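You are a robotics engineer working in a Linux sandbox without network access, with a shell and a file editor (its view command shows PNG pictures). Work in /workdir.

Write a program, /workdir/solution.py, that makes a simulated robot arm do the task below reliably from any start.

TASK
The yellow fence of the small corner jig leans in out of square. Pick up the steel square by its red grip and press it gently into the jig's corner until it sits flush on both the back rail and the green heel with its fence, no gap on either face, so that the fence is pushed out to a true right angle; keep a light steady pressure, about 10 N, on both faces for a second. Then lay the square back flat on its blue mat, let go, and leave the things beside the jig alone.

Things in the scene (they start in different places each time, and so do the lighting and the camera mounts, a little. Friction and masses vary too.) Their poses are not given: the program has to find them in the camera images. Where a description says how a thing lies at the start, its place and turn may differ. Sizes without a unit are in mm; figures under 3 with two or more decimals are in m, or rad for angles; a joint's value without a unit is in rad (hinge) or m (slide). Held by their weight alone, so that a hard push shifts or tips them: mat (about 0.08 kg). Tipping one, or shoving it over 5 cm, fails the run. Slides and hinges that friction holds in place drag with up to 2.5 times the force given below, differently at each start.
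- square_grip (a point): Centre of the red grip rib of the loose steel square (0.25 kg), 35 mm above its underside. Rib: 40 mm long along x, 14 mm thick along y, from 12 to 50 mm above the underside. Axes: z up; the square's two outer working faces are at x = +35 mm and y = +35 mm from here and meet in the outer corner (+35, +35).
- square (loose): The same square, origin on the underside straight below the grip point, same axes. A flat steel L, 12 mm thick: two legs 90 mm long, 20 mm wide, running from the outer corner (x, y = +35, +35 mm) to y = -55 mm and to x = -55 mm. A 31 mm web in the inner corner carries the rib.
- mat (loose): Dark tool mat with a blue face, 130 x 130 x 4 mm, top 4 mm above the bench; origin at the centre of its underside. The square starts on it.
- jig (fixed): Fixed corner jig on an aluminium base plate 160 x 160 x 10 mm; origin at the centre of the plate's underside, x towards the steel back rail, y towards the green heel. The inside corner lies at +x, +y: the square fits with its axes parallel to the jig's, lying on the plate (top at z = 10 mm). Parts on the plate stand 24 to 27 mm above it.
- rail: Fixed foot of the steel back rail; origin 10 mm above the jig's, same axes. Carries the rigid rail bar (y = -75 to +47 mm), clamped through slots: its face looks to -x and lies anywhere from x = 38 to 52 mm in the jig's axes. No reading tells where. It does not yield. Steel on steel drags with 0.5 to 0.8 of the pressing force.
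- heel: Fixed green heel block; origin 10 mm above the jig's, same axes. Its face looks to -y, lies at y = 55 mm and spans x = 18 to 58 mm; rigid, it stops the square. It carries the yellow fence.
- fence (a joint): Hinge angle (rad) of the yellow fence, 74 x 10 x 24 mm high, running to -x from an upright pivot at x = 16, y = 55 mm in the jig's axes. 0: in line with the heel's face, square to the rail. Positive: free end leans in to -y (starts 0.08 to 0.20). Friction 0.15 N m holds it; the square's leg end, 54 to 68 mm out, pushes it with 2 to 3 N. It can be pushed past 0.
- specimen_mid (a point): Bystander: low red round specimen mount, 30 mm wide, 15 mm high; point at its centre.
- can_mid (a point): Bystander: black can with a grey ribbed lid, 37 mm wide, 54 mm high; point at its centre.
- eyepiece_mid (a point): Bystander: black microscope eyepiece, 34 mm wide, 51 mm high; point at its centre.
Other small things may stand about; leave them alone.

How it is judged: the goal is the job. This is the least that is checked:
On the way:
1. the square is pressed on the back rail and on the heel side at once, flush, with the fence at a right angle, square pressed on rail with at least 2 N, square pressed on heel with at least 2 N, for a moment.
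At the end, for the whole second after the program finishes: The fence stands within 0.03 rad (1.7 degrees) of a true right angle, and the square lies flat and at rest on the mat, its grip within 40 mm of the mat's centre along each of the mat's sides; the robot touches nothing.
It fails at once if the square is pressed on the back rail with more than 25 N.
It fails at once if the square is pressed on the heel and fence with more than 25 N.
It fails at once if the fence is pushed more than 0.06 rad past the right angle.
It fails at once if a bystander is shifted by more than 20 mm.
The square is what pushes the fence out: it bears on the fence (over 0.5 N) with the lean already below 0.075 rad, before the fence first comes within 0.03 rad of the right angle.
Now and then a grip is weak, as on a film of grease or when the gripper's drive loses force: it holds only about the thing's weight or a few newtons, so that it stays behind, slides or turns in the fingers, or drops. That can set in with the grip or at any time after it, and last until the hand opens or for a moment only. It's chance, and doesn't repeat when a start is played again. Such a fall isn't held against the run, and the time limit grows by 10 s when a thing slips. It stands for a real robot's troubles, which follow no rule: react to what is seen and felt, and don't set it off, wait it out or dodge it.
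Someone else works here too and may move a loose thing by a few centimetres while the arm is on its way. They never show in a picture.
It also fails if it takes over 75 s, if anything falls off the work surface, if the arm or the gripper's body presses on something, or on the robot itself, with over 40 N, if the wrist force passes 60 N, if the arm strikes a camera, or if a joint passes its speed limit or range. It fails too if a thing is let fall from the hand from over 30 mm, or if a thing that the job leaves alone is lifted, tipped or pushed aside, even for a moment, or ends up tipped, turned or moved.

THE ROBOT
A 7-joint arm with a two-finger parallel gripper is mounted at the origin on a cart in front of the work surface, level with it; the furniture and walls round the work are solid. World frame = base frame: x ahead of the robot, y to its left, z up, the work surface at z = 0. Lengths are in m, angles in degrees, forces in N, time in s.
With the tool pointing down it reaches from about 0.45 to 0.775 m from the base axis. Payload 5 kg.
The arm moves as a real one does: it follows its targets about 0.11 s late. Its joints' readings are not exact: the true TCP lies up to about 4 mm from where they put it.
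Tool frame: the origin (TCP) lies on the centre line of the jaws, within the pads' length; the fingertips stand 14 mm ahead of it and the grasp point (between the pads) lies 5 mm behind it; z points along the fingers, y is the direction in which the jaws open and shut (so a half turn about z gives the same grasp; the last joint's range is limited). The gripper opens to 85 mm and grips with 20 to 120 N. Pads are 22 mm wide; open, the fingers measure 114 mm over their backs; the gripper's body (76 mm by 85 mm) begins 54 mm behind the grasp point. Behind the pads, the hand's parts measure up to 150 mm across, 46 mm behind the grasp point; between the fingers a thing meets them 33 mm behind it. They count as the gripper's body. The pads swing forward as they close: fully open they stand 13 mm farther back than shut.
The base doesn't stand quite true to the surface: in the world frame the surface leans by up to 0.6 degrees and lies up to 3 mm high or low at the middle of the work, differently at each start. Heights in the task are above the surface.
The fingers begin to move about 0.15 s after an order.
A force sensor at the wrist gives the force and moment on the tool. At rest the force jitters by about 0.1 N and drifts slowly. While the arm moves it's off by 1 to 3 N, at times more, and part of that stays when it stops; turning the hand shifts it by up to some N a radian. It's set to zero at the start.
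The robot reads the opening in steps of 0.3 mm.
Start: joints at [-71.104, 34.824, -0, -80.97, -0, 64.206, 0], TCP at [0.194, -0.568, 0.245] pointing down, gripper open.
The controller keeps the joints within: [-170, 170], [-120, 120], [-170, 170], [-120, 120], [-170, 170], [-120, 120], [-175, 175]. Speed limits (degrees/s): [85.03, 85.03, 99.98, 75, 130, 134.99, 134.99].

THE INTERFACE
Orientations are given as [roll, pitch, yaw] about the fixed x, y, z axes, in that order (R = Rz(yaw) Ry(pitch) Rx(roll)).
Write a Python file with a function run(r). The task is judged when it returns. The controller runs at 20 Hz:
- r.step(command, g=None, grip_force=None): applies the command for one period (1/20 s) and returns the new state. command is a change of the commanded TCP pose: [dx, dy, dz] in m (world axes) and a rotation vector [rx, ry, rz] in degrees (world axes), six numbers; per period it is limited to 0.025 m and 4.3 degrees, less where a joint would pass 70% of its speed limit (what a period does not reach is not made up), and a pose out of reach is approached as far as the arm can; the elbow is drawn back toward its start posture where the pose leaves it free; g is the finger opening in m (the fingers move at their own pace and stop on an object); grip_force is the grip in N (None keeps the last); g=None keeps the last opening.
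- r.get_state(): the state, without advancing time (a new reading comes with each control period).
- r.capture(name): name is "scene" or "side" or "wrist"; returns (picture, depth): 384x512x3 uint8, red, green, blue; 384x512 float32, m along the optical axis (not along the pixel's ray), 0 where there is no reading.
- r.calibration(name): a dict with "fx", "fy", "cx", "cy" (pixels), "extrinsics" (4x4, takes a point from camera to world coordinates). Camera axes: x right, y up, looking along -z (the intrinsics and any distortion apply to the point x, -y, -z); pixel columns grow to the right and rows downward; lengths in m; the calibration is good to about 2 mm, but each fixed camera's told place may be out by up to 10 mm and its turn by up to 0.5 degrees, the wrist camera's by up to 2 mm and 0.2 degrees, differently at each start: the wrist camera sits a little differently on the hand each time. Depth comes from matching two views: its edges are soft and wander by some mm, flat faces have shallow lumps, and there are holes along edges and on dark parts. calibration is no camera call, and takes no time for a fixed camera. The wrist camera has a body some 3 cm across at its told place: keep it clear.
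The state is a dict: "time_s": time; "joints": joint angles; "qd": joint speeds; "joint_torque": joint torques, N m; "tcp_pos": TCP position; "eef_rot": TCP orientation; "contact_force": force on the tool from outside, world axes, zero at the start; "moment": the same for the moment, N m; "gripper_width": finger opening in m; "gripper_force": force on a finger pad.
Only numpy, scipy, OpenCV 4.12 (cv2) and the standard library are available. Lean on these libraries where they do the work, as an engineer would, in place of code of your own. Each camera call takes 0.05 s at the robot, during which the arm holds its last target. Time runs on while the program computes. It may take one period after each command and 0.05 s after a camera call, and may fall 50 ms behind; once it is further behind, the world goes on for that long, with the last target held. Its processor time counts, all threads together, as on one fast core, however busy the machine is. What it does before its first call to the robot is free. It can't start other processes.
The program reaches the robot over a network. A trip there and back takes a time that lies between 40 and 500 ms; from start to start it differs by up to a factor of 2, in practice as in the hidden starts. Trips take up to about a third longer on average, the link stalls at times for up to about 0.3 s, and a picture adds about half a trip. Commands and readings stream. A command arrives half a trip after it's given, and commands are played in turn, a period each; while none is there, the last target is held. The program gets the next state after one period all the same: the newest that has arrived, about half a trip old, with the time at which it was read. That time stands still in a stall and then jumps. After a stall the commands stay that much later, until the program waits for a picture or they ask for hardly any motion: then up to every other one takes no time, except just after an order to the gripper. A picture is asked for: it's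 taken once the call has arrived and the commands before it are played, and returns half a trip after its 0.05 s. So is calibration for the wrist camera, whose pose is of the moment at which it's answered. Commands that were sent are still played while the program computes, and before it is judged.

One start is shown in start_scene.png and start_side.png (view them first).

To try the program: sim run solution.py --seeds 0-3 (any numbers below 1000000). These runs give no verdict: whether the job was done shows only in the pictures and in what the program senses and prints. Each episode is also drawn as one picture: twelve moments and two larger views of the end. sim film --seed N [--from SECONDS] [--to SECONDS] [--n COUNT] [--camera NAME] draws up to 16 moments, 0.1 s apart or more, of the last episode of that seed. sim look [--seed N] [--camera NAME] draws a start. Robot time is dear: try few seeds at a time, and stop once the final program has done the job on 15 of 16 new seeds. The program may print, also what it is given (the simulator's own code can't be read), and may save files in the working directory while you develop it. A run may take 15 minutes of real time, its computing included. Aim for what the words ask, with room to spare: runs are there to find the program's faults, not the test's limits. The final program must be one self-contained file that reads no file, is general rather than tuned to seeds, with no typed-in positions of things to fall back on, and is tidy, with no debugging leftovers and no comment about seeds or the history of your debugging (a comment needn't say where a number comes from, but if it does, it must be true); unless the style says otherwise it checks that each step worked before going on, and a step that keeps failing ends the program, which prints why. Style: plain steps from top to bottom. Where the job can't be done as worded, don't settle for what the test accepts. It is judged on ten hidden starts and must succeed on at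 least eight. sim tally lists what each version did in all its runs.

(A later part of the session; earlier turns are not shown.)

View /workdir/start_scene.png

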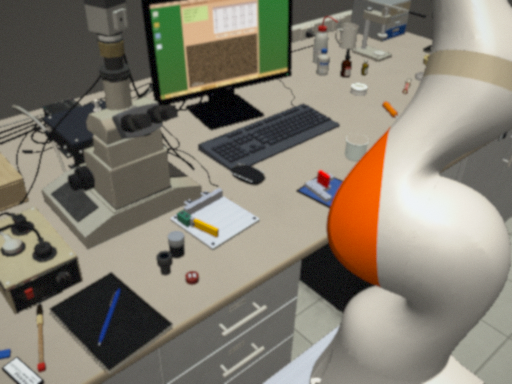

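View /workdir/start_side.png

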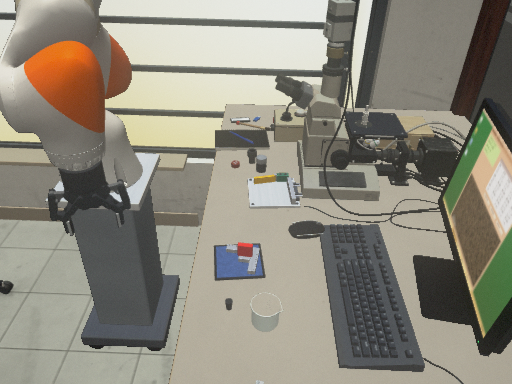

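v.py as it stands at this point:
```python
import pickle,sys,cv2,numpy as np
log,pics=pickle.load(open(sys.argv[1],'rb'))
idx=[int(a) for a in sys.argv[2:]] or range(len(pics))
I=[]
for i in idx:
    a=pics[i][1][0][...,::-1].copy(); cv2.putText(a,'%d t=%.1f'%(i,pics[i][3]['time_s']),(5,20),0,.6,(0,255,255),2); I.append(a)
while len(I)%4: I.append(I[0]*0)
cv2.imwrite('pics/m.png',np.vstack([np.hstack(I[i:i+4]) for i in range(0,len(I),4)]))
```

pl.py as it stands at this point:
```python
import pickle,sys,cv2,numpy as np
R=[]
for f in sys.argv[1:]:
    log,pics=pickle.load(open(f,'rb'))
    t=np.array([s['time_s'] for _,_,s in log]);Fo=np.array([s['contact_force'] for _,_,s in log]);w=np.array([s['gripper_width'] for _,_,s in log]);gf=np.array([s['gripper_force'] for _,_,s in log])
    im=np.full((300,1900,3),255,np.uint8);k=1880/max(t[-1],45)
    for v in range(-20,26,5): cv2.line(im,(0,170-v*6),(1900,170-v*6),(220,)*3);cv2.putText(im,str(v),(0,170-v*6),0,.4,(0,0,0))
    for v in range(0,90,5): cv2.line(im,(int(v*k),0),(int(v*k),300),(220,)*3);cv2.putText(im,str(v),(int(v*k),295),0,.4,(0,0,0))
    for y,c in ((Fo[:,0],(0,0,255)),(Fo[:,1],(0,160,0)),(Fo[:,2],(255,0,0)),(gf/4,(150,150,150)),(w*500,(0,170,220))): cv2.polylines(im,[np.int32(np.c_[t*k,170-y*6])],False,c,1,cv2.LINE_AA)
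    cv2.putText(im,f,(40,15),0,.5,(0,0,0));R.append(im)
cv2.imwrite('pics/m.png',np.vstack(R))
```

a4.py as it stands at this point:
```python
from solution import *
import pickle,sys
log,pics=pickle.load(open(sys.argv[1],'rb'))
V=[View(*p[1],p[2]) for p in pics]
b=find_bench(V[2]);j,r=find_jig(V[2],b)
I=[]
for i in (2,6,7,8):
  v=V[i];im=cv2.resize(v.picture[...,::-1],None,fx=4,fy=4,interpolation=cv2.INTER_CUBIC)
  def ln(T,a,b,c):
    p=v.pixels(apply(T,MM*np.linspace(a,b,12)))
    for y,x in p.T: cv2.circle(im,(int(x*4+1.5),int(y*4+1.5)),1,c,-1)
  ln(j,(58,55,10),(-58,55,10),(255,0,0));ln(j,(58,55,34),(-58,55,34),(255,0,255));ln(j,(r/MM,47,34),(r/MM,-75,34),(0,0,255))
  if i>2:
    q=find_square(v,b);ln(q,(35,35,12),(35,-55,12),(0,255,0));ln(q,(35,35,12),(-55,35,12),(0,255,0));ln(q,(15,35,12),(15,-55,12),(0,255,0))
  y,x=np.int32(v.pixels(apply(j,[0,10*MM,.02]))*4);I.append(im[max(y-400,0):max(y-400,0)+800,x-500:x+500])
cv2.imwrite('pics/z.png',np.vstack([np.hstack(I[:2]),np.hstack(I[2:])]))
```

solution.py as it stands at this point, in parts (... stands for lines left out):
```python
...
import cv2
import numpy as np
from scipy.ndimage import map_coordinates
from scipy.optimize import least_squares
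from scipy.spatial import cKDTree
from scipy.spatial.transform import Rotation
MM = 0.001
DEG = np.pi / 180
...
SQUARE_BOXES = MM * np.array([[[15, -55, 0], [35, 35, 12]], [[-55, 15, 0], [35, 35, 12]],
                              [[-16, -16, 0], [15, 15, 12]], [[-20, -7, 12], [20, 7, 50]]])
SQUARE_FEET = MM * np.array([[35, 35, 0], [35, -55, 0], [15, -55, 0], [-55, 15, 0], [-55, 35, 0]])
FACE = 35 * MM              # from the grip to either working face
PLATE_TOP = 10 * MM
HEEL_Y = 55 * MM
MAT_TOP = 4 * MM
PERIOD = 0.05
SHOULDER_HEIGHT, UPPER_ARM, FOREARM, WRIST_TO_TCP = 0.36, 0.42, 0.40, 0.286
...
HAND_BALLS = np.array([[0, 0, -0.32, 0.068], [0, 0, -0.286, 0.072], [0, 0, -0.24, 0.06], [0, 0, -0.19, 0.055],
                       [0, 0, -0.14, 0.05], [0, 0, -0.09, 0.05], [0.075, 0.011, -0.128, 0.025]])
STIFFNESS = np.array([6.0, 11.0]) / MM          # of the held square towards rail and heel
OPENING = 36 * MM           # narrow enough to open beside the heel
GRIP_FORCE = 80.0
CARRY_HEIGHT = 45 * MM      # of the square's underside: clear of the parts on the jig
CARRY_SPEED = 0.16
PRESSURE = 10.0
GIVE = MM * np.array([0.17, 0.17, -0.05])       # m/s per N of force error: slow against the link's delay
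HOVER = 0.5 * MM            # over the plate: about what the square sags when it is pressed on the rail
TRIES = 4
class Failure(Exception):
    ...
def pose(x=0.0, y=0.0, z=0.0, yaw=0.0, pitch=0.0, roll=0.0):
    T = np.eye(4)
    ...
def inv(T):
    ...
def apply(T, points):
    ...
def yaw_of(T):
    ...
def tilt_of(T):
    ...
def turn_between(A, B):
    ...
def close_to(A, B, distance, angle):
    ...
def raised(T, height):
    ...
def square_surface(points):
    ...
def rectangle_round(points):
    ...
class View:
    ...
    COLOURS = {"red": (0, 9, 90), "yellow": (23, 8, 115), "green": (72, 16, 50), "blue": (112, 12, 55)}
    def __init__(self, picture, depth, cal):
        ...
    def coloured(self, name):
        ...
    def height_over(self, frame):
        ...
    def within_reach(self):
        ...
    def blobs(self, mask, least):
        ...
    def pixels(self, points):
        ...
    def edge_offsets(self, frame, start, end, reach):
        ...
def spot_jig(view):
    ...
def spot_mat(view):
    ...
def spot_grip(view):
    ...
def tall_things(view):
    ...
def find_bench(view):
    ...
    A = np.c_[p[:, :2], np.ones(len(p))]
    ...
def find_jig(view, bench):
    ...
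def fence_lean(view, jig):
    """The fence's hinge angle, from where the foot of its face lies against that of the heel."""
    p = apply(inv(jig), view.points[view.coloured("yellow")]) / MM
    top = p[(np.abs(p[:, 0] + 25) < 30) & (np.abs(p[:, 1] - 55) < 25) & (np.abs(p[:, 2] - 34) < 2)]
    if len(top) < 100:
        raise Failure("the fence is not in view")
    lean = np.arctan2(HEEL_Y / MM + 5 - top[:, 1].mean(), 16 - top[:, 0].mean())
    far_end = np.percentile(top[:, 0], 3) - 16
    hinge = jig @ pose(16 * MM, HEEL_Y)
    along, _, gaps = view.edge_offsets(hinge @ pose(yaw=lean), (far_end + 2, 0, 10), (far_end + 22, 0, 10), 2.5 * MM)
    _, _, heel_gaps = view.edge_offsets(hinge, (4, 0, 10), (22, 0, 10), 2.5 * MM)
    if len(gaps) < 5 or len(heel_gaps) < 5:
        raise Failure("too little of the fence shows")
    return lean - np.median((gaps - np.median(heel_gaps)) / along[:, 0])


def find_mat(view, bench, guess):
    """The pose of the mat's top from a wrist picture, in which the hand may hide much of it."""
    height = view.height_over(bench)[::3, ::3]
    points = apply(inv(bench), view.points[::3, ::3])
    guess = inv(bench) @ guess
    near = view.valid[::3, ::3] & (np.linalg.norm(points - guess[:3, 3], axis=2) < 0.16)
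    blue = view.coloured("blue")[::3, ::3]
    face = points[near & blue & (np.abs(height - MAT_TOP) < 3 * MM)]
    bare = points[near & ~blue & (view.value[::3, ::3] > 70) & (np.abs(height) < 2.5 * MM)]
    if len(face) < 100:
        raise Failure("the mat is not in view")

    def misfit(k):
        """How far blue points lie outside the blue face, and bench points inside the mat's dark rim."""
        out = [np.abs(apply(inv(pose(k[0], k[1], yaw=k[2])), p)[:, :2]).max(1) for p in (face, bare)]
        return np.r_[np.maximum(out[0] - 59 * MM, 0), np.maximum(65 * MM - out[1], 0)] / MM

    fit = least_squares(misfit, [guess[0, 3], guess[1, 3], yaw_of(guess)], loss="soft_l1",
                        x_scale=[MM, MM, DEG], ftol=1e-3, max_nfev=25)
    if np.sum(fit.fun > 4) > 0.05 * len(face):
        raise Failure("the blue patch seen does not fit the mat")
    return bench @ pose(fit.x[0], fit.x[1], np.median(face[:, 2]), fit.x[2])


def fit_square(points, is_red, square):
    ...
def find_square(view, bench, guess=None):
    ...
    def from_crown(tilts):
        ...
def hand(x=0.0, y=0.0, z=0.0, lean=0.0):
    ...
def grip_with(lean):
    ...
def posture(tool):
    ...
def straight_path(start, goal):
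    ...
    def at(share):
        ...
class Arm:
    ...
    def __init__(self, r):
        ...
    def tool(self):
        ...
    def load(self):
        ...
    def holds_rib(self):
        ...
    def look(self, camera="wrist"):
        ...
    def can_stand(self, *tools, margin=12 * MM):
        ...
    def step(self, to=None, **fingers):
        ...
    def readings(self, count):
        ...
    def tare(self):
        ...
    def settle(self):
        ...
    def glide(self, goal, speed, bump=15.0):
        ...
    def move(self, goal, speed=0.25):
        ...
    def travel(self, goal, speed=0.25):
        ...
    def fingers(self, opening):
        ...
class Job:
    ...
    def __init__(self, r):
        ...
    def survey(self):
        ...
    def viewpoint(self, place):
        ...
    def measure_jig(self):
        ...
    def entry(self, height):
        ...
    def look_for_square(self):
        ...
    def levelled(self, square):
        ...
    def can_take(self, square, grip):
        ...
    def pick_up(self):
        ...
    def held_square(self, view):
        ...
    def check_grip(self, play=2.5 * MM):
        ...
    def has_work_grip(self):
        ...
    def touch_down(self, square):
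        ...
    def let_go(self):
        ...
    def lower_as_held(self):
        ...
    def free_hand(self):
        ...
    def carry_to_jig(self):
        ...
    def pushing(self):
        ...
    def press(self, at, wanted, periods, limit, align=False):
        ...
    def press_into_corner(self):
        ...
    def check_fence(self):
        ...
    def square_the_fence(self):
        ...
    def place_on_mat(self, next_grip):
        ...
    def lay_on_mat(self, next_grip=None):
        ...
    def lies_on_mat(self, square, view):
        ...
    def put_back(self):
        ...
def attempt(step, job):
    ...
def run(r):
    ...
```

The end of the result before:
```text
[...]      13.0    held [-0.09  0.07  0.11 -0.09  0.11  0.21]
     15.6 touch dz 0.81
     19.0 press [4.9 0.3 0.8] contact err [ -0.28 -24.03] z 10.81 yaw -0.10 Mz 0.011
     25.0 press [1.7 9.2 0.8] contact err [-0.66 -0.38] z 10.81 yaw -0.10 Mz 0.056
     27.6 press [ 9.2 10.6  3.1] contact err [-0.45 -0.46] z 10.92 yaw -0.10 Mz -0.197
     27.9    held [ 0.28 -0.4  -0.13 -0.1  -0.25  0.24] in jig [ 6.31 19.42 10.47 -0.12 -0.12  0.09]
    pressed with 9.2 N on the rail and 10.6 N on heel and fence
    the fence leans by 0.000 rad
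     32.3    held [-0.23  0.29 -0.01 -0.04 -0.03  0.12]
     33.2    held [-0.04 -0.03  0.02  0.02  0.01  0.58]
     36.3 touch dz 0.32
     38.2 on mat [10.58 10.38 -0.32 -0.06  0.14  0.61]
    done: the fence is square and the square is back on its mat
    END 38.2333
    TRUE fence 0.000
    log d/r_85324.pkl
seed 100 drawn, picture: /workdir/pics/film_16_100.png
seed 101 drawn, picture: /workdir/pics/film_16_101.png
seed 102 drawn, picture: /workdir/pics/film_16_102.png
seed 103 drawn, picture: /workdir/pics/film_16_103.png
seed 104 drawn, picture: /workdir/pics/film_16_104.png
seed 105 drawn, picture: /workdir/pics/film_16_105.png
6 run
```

```bash
cd /workdir; python3 v.py d/r_65497.pkl; python3 -c "
from solution import *
import pickle
log,pics=pickle.load(open('d/r_65497.pkl','rb'))
V=[View(*p[1],p[2]) for p in pics]
b=find_bench(V[2]);j,r=find_jig(V[2],b)
np.set_printoptions(suppress=True,precision=2,linewidth=200)
for v in (V[2],V[-4],V[-1]):
  h=j@pose(16*MM,HEEL_Y)
  print(v.edge_offsets(h,(4,0,10),(22,0,10),2.5*MM)[2]*1e3, v.edge_offsets(h,(-70,0,10),(-8,0,10),2.5*MM)[2]*1e3)
cv2.imwrite('pics/z.png',np.hstack([cv2.resize(v.picture[20:280,100:330,::-1],None,fx=4,fy=4) for v in (V[-4],V[-1])]))
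"
```

View /workdir/pics/z.png

View /workdir/pics/m.png

```text
[-0.8  -0.71 -0.79 -0.69 -0.78 -0.64 -0.77 -0.74 -0.74] [-1.77 -1.75 -1.83 -1.88  1.52  1.64  1.56  1.62  1.55  1.54  1.48  1.5   1.27  1.18  0.89  0.92  0.67  0.35  0.45  0.11  0.03 -0.1  -0.41]
[-0.65 -0.49 -0.54 -0.65 -0.52 -0.58 -0.64 -0.54 -0.63] [-0.73 -0.64 -0.58 -0.8  -0.8  -0.6  -0.65 -0.86 -0.84 -0.65 -0.69 -0.56 -0.87 -0.67 -0.7  -0.58 -0.82 -0.7  -0.71 -0.71 -0.84 -0.67 -0.71 -0.89 -0.85 -0.66 -0.68 -0.72 -0.81 -0.6  -0.6 ]
[-0.88 -0.94 -0.88 -0.97 -0.9  -1.02 -0.86 -1.03 -0.92] [-0.96 -0.82 -1.19 -0.9  -1.21 -1.03 -0.86 -1.22 -0.92 -1.22 -1.01 -0.83 -1.14 -0.96 -1.09 -0.93 -0.81 -1.11 -0.97 -1.14 -0.96 -1.07 -0.98 -0.85 -1.12 -0.96 -1.18 -1.02 -1.15 -0.98 -1.06]
```

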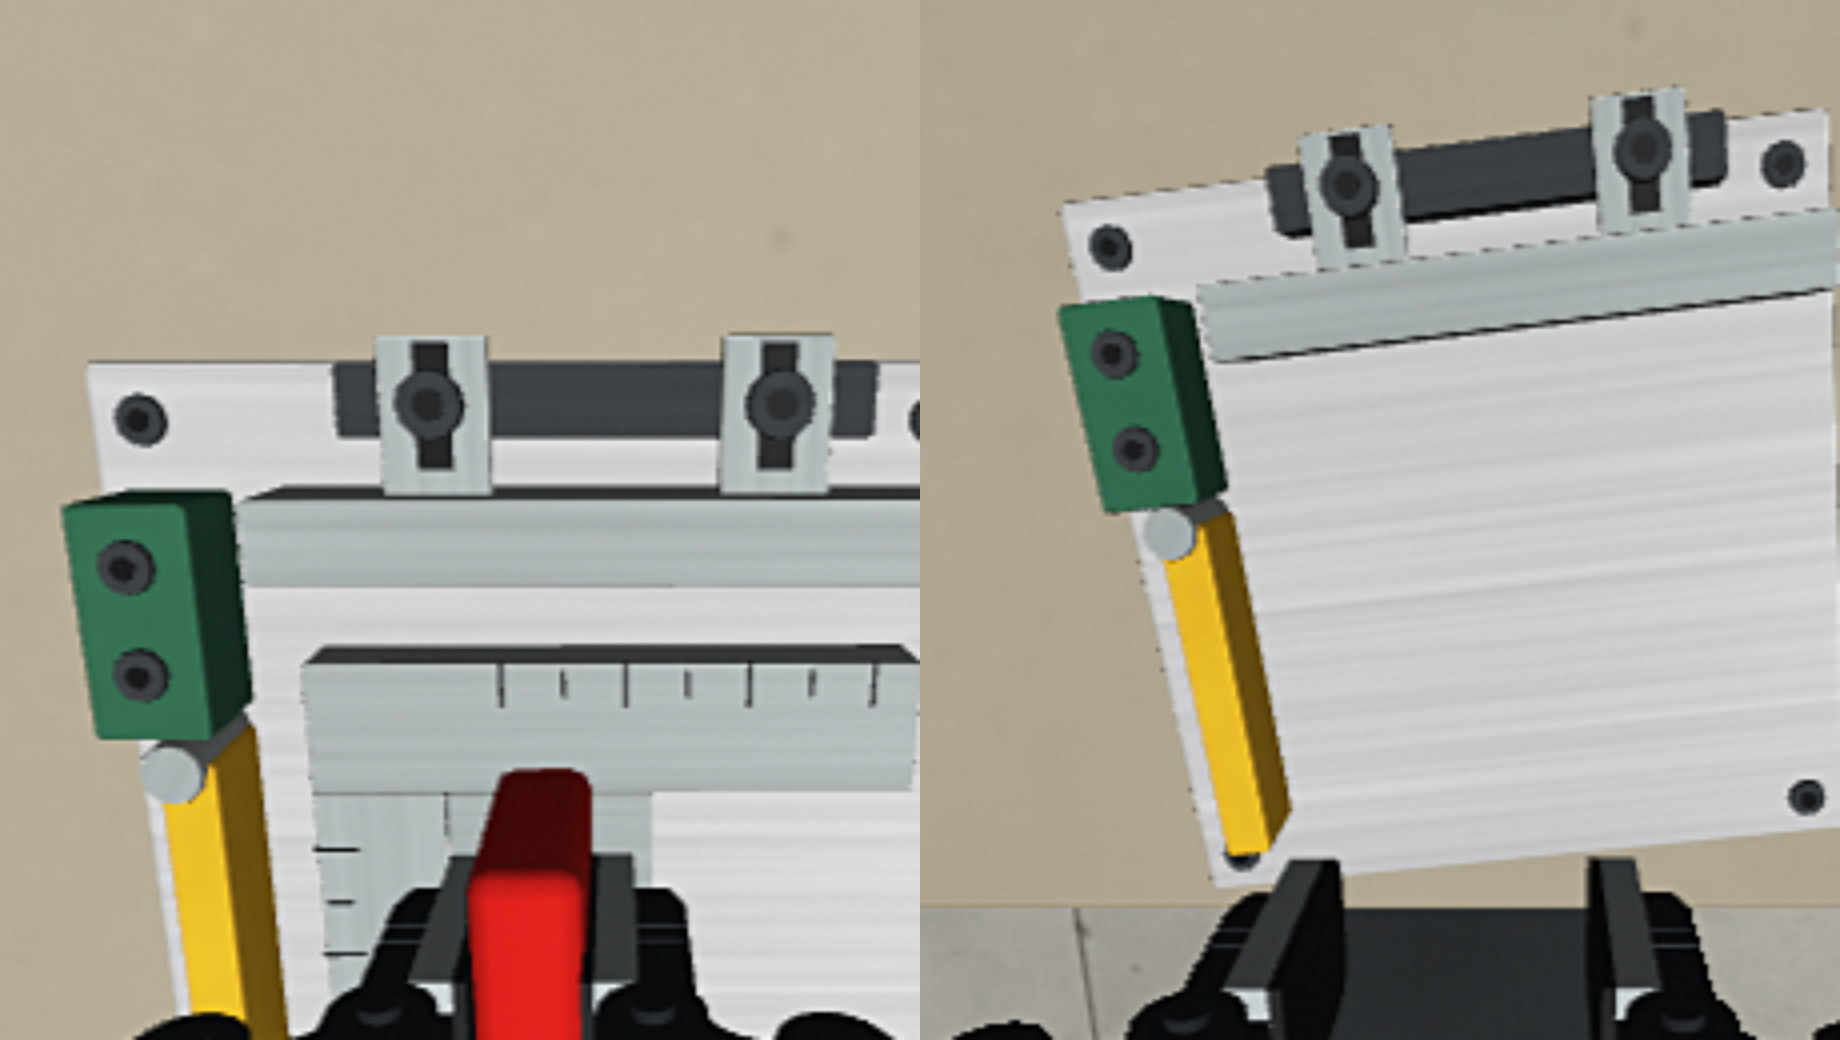

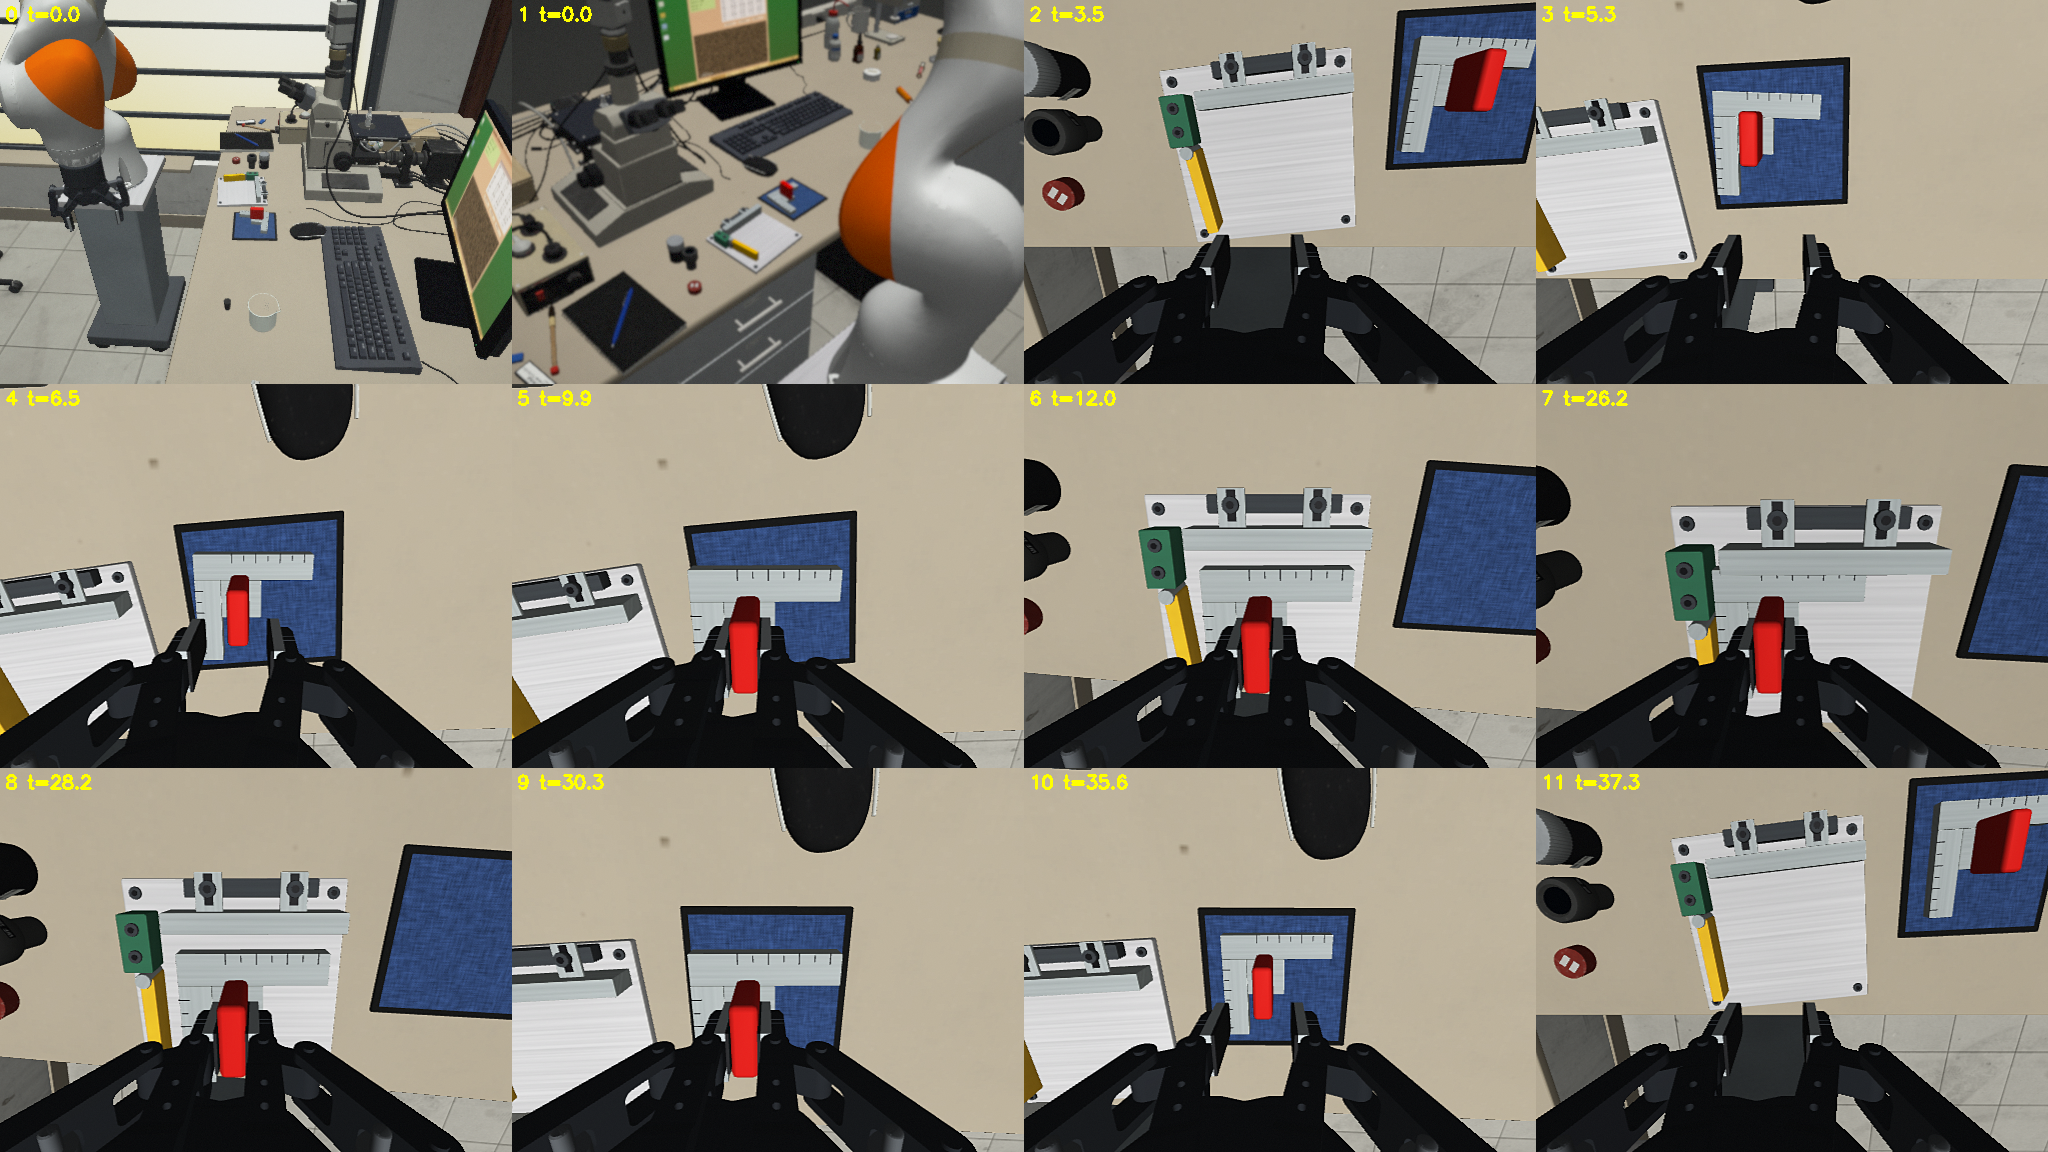

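```bash
cd /workdir; python3 - <<'E'
s=open('solution.py').read()
a=s.index('    along, _, gaps = view.edge_offsets(hinge @'); b=s.index('def find_mat')
s=s[:a]+'''    heel_gaps = view.edge_offsets(hinge, (4, 0, 10), (22, 0, 10), 3 * MM)[2]
    for reach in (5 * MM, 3 * MM):
        along, _, gaps = view.edge_offsets(hinge @ pose(yaw=lean), (far_end + 2, 0, 10), (far_end + 22, 0, 10), reach)
        if len(gaps) < 5 or len(heel_gaps) < 5:
            raise Failure("too little of the fence shows")
        lean -= np.median((gaps - np.median(heel_gaps)) / along[:, 0])
    return lean


'''+s[b:]
open('solution.py','w').write(s)
E
cat > a5.py <<'E'
from solution import *
import pickle,glob
for f in sorted(glob.glob('d/r_*.pkl')):
  log,pics=pickle.load(open(f,'rb'))
  V=[View(*p[1],p[2]) for p in pics]
  b=find_bench(V[2]);j,r=find_jig(V[2],b);o=[]
  for i,(v,p) in enumerate(zip(V,pics)):
    q=apply(inv(j),p[3]['tcp_pos'])
    if i>1 and abs(q[1])<.04 and q[2]>.06:
      try:o.append('%d:%.3f'%(i,fence_lean(v,j)))
      except Failure as e:o.append(str(e))
  print(f,o, [spot_jig(v) is not None for v in V[:2]],[spot_mat(v) is not None for v in V[:2]], ((spot_jig(V[0])-j[:3,3])*1e3).round())
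E
python3 a5.py
cat > inj.py <<'E'

_PLAN=PLAN
_st=_R.step
def _step(s,c,**k):
    t=s.last['time_s']; st=s.__dict__.setdefault('inj',dict(mode=None))
    if 'plan' not in st and s.pics: st['plan']=_PLAN[int(abs(s.pics[0][2]['extrinsics'][0,3])*1e7%100000)]
    if st['mode'] is None and 'plan' in st and JOB.jig is not None:
        q=apply(inv(JOB.jig),s.last['tcp_pos'])*1e3
        if s.last['gripper_force']>40 and st['plan'][0](q,s.last,JOB): st.update(mode='on',t=t); print('INJECT',t,q)
    if st['mode']=='on':
        if (k.get('g') or 0)>.02: st['mode']='done'
        elif t-st['t']>st['plan'][2]: st['mode']='done'; k=dict(k,g=0.0)
        else: k=dict(k,g=st['plan'][1])
    return _st(s,c,**k)
_R.step=_step
E
cat > plan.py <<'E'

PLAN={73607:(lambda q,s,j:q[1]>-100,.02,.5),   # drop at the plate's edge, lean 22
 65497:(lambda q,s,j:q[1]>8 and q[2]<50,.0145,99),  # loose while pushing the fence
 85324:(lambda q,s,j:True,.0145,99), # stays behind
 98300:(lambda q,s,j:j.pressed and q[1]<-200,.02,.5)} # drop on the way back
E
cat solution.py dbg.py plan.py inj.py > t.py; sim run t.py --seeds 100,101,103,105 | tee o.txt; python3 pl.py $(grep -o 'd/r_.*pkl' o.txt)
```

```text
d/r_15054.pkl ['2:0.142', '6:0.141', '8:-0.003', '12:0.002'] [True, True] [True, True] [ 1. -8.  2.]
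d/r_17655.pkl ['2:0.109', '6:0.106', '8:-0.009'] [True, True] [True, True] [-18.  -3.  -2.]
d/r_202.pkl ['2:0.171', '6:0.169', '8:-0.009'] [True, True] [True, True] [-5.  0. -1.]
d/r_30462.pkl ['2:0.175', '6:0.169', '8:-0.008'] [True, True] [True, False] [ 4.  2. -3.]
d/r_4847.pkl ['2:0.141', '6:0.136', '8:-0.007'] [True, True] [True, True] [-5. -8. -0.]
d/r_52320.pkl ['2:0.170', '6:0.177', '8:-0.016'] [True, True] [False, True] [-9.  9.  0.]
d/r_62334.pkl ['2:0.178', '6:0.171', '8:-0.005', '11:-0.000'] [True, True] [True, True] [-11.  -1.   0.]
d/r_65497.pkl ['2:0.079', '6:0.081', '8:-0.003', '11:-0.002'] [True, True] [True, True] [-19.  -0.   3.]
d/r_73607.pkl ['2:0.150', '6:0.143', '8:-0.007', '11:0.000'] [True, True] [True, True] [-10.  -4.   0.]
d/r_79683.pkl ['2:0.156', '6:0.153', '8:-0.004'] [True, True] [True, True] [ 7.  8. -0.]
d/r_85324.pkl ['2:0.107', '6:0.105', '8:-0.005', '12:-0.002'] [True, True] [True, True] [-5.  5. -3.]
d/r_98300.pkl ['2:0.196', '6:0.188', '8:-0.006', '12:0.000'] [True, True] [True, False] [-17.   9.   2.]
seed 100: ran (61.07 s, 0.44 s of it while the program computed)
  peaks (forces smoothed over 0.04 s; joint_speed as a share of its limit): {'wrist_N': 15.3, 'joint_speed': 0.67}
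  printed:
      3.6 jig [594.03 -84.14  -0.39  -0.28   0.19  -7.56] rail 46.3 lean -22.0
     10.5    held [-0.61 -0.05 -0.19 -0.    0.05  0.69]
     10.5 picked [ 513.3 -322.9    0.8] inhand [-0.61 -0.05 -0.19  0.    0.   -0.  ] [ -50.   44.   16. -101.    8.   20.  -49.]
    INJECT 11.8833 [-12.525 -92.186  79.593]
    square_the_fence at 12.2 s: the square slipped out of the fingers
     19.6    held [-0.04 -0.52 -0.19  0.09 -0.09  0.97]
     19.6 picked [ 593.38 -119.64   -3.29] inhand [-0.04 -0.52 -0.19  0.    0.   -0.  ] [ -16.   41.    4. -104.    3.   13.  -13.]
     20.7    held [-1.49  0.31 -3.02  0.14  1.37  1.36]
    square_the_fence at 20.7 s: the square slipped in the fingers
     20.9    held [-1.38 -0.14 -3.06  0.2   1.31  1.75]
     29.9    held [ 0.03 -0.59 -0.17 -0.01  0.06  1.67]
     29.9 picked [596.51 -87.91  -7.3 ] inhand [ 0.03 -0.59 -0.17  0.    0.   -0.  ] [  -8.   41.   -0. -105.    1.   12.   -2.]
     30.7    held [ 0.03  0.28  0.02  0.08 -0.03  1.57]
     33.8 touch dz 0.04
     37.4 press [5.6 0.1 2. ] contact err [ -0.17 -24.01] z 10.04 yaw 0.24 Mz -0.005
     44.3 press [1.4 9.  1.1] contact err [-0.49  0.4 ] z 10.04 yaw 0.24 Mz -0.482
     47.3 press [9.1 9.9 4.1] contact err [-0.33  0.34] z 10.43 yaw 0.24 Mz -0.699
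     47.6    held [ 0.44 -0.34 -0.05 -0.11 -0.33  1.28] in jig [12.   20.    9.87 -0.15 -0.19  1.47]
    pressed with 9.1 N on the rail and 9.9 N on heel and fence
    the fence leans by -0.008 rad
     52.0    held [-0.56  0.32  0.08  0.05 -0.03  0.93]
     55.3 touch dz 0.24
     57.4 on mat [ 10.48  -8.45  -0.38   0.03   0.06 -89.39]
    done: the fence is square and the square is back on its mat
    END 57.3583
    TRUE fence -0.000
    log d/r_73607.pkl
seed 101: ran (57.57 s, 0.58 s of it while the program computed)
  peaks (forces smoothed over 0.04 s; joint_speed as a share of its limit): {'wrist_N': 14.14, 'joint_speed': 0.44}
  printed:
      3.4 jig [457.5  -71.55  -2.56  -0.45  -0.52   6.34] rail 44.6 lean 0.0
     10.5    held [-0.1  -0.34  0.01 -0.05  0.08  0.21]
     10.5 picked [ 514.6  -228.14   -2.13] inhand [-0.1  -0.34  0.01  0.    0.    0.  ] [-25.  44.   1. -94.  -2.  41. -21.]
     12.4    held [-0.01 -0.03  0.02 -0.04  0.06  0.48]
     14.8 touch dz 1.05
     18.1 press [5.1 0.1 1.2] contact err [ -0.26 -24.02] z 11.05 yaw -0.02 Mz -0.047
    INJECT 20.1667 [ 9.255  8.256 42.45 ]
    square_the_fence at 21.3 s: the square gives way in the fingers
     22.8    held [ 0.12  0.39 -0.86  0.04 -0.02  0.14] in jig [ 2.72 -3.5  10.61  0.03 -0.02  0.13]
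     30.6    held [-0.03 -0.36 -0.02 -0.02 -0.08 -0.1 ]
     30.6 picked [460.53 -74.72   6.16] inhand [-0.03 -0.36 -0.02  0.    0.    0.  ] [  -9.   36.    0. -111.   -1.   32.  -15.]
     31.4    held [-0.21 -0.08  0.06 -0.08  0.06  0.2 ]
     33.8 touch dz 1.08
     36.9 press [4.9 0.2 1. ] contact err [ -0.4  -24.03] z 11.08 yaw -0.06 Mz -0.013
     42.1 press [1.2 8.9 1.4] contact err [-0.71 -0.41] z 11.08 yaw -0.06 Mz 0.051
     44.9 press [ 9.4 10.4  2.6] contact err [-0.54 -0.59] z 11.17 yaw -0.06 Mz -0.020
     45.2    held [ 0.05 -0.11 -0.04 -0.15 -0.15  0.67] in jig [ 9.59 19.69 10.88 -0.17 -0.02  0.57]
    pressed with 9.4 N on the rail and 10.4 N on heel and fence
    the fence leans by -0.005 rad
     49.1    held [0.21 0.39 0.01 0.01 0.06 0.14]
     52.1 touch dz 0.46
     54.2 on mat [ 9.32 10.28 -0.25 -0.01  0.04 -0.23]
    done: the fence is square and the square is back on its mat
    END 54.25
    TRUE fence 0.000
    log d/r_65497.pkl
seed 103: ran (50.19 s, 0.52 s of it while the program computed)
  peaks (forces smoothed over 0.04 s; joint_speed as a share of its limit): {'wrist_N': 14.18, 'joint_speed': 0.34}
  printed:
      3.6 jig [602.11 -97.96  -1.8   -0.17  -0.24   8.21] rail 44.2 lean -4.0
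     10.6    held [ 0.1  -1.22 -0.12  0.01  0.04  0.37]
     10.6 picked [ 477.69 -399.15    8.98] inhand [ 0.1  -1.22 -0.12 -0.    0.   -0.  ] [-43.  49.   3. -84.   1.  44. -51.]
     13.4    held [-0.12  0.38  0.08  0.03  0.15  0.08]
     16.0 touch dz 0.87
     19.5 press [5.1 0.4 0.6] contact err [ -0.22 -24.04] z 10.87 yaw 0.12 Mz -0.064
     25.9 press [1.4 8.8 0.6] contact err [-0.56  0.2 ] z 10.87 yaw 0.12 Mz 0.027
     28.4 press [ 9.3 10.   3. ] contact err [-0.45  0.24] z 10.95 yaw 0.12 Mz -0.142
     28.6    held [ 0.09 -0.76 -0.04 -0.17  0.21 -0.02] in jig [ 9.47 19.49 10.69 -0.21  0.32  0.06]
    pressed with 9.3 N on the rail and 10.0 N on heel and fence
    the fence leans by -0.006 rad
    INJECT 32.25 [-126.144 -206.581   78.508]
    put_back at 32.5 s: the square slipped out of the fingers
     39.5    held [ 0.01 -1.02 -0.01 -0.03  0.04  0.07]
     39.5 picked [ 491.43 -359.22   11.3 ] inhand [ 0.01 -1.02 -0.01 -0.    0.   -0.  ] [-39.  48.   2. -87.   2.  42. -50.]
     40.4    held [-0.08  0.01 -0.04 -0.01  0.03  0.41]
     41.2    held [ 0.07  0.01 -0.01 -0.04  0.07  0.29]
     44.4 touch dz 0.38
     46.2 on mat [ 9.79 10.2  -0.34  0.05  0.02 -0.51]
    done: the fence is square and the square is back on its mat
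    END 46.2417
    TRUE fence 0.000
    log d/r_98300.pkl
seed 105: ran (50.28 s, 0.52 s of it while the program computed)
  peaks (forces smoothed over 0.04 s; joint_speed as a share of its limit): {'wrist_N': 14.15, 'joint_speed': 0.35}
  printed:
      3.7 jig [512.75 -45.02   3.07  -0.12   0.21   8.23] rail 40.9 lean -6.0
    INJECT 8.8417 [ -39.631 -265.505   36.449]
     10.3    held [ -0.08  -1.87 -41.12  -0.07   0.04   0.32]
    square_the_fence at 10.3 s: the square slipped in the fingers
     10.5    held [  0.26  -1.76 -41.14  -0.09   0.01  -0.2 ]
     18.3    held [-0.13 -1.98 -0.08  0.03 -0.01  0.31]
     18.3 picked [ 511.18 -316.99    2.07] inhand [-0.13 -1.98 -0.08  0.    0.    0.  ] [-35.  46.   2. -91.   2.  39. -37.]
     20.9    held [ 0.11  0.17  0.04 -0.07  0.01  0.27]
     23.8 touch dz 0.75
     27.1 press [4.9 0.2 0.8] contact err [ -0.21 -24.02] z 10.75 yaw -0.08 Mz -0.018
     33.3 press [1.7 8.8 0.7] contact err [-0.59 -0.29] z 10.75 yaw -0.08 Mz 0.066
     35.9 press [ 9.2 10.3  3. ] contact err [-0.34 -0.36] z 10.86 yaw -0.08 Mz -0.207
     36.2    held [ 0.06 -0.32  0.05 -0.16 -0.03  0.38] in jig [ 6.17 19.64 10.6  -0.18  0.09  0.25]
    pressed with 9.2 N on the rail and 10.3 N on heel and fence
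    the fence leans by -0.007 rad
     40.6    held [ 0.01  0.24 -0.03 -0.05  0.12  0.19]
     41.5    held [-0.2   0.17 -0.03 -0.04  0.06  0.2 ]
     44.9 touch dz 0.34
     46.7 on mat [10.32  9.88 -0.33 -0.15  0.09  0.63]
    done: the fence is square and the square is back on its mat
    END 46.675
    TRUE fence -0.002
    log d/r_85324.pkl
seed 100 drawn, picture: /workdir/pics/film_20_100.png
seed 101 drawn, picture: /workdir/pics/film_20_101.png
seed 103 drawn, picture: /workdir/pics/film_20_103.png
seed 105 drawn, picture: /workdir/pics/film_20_105.png
4 run
```

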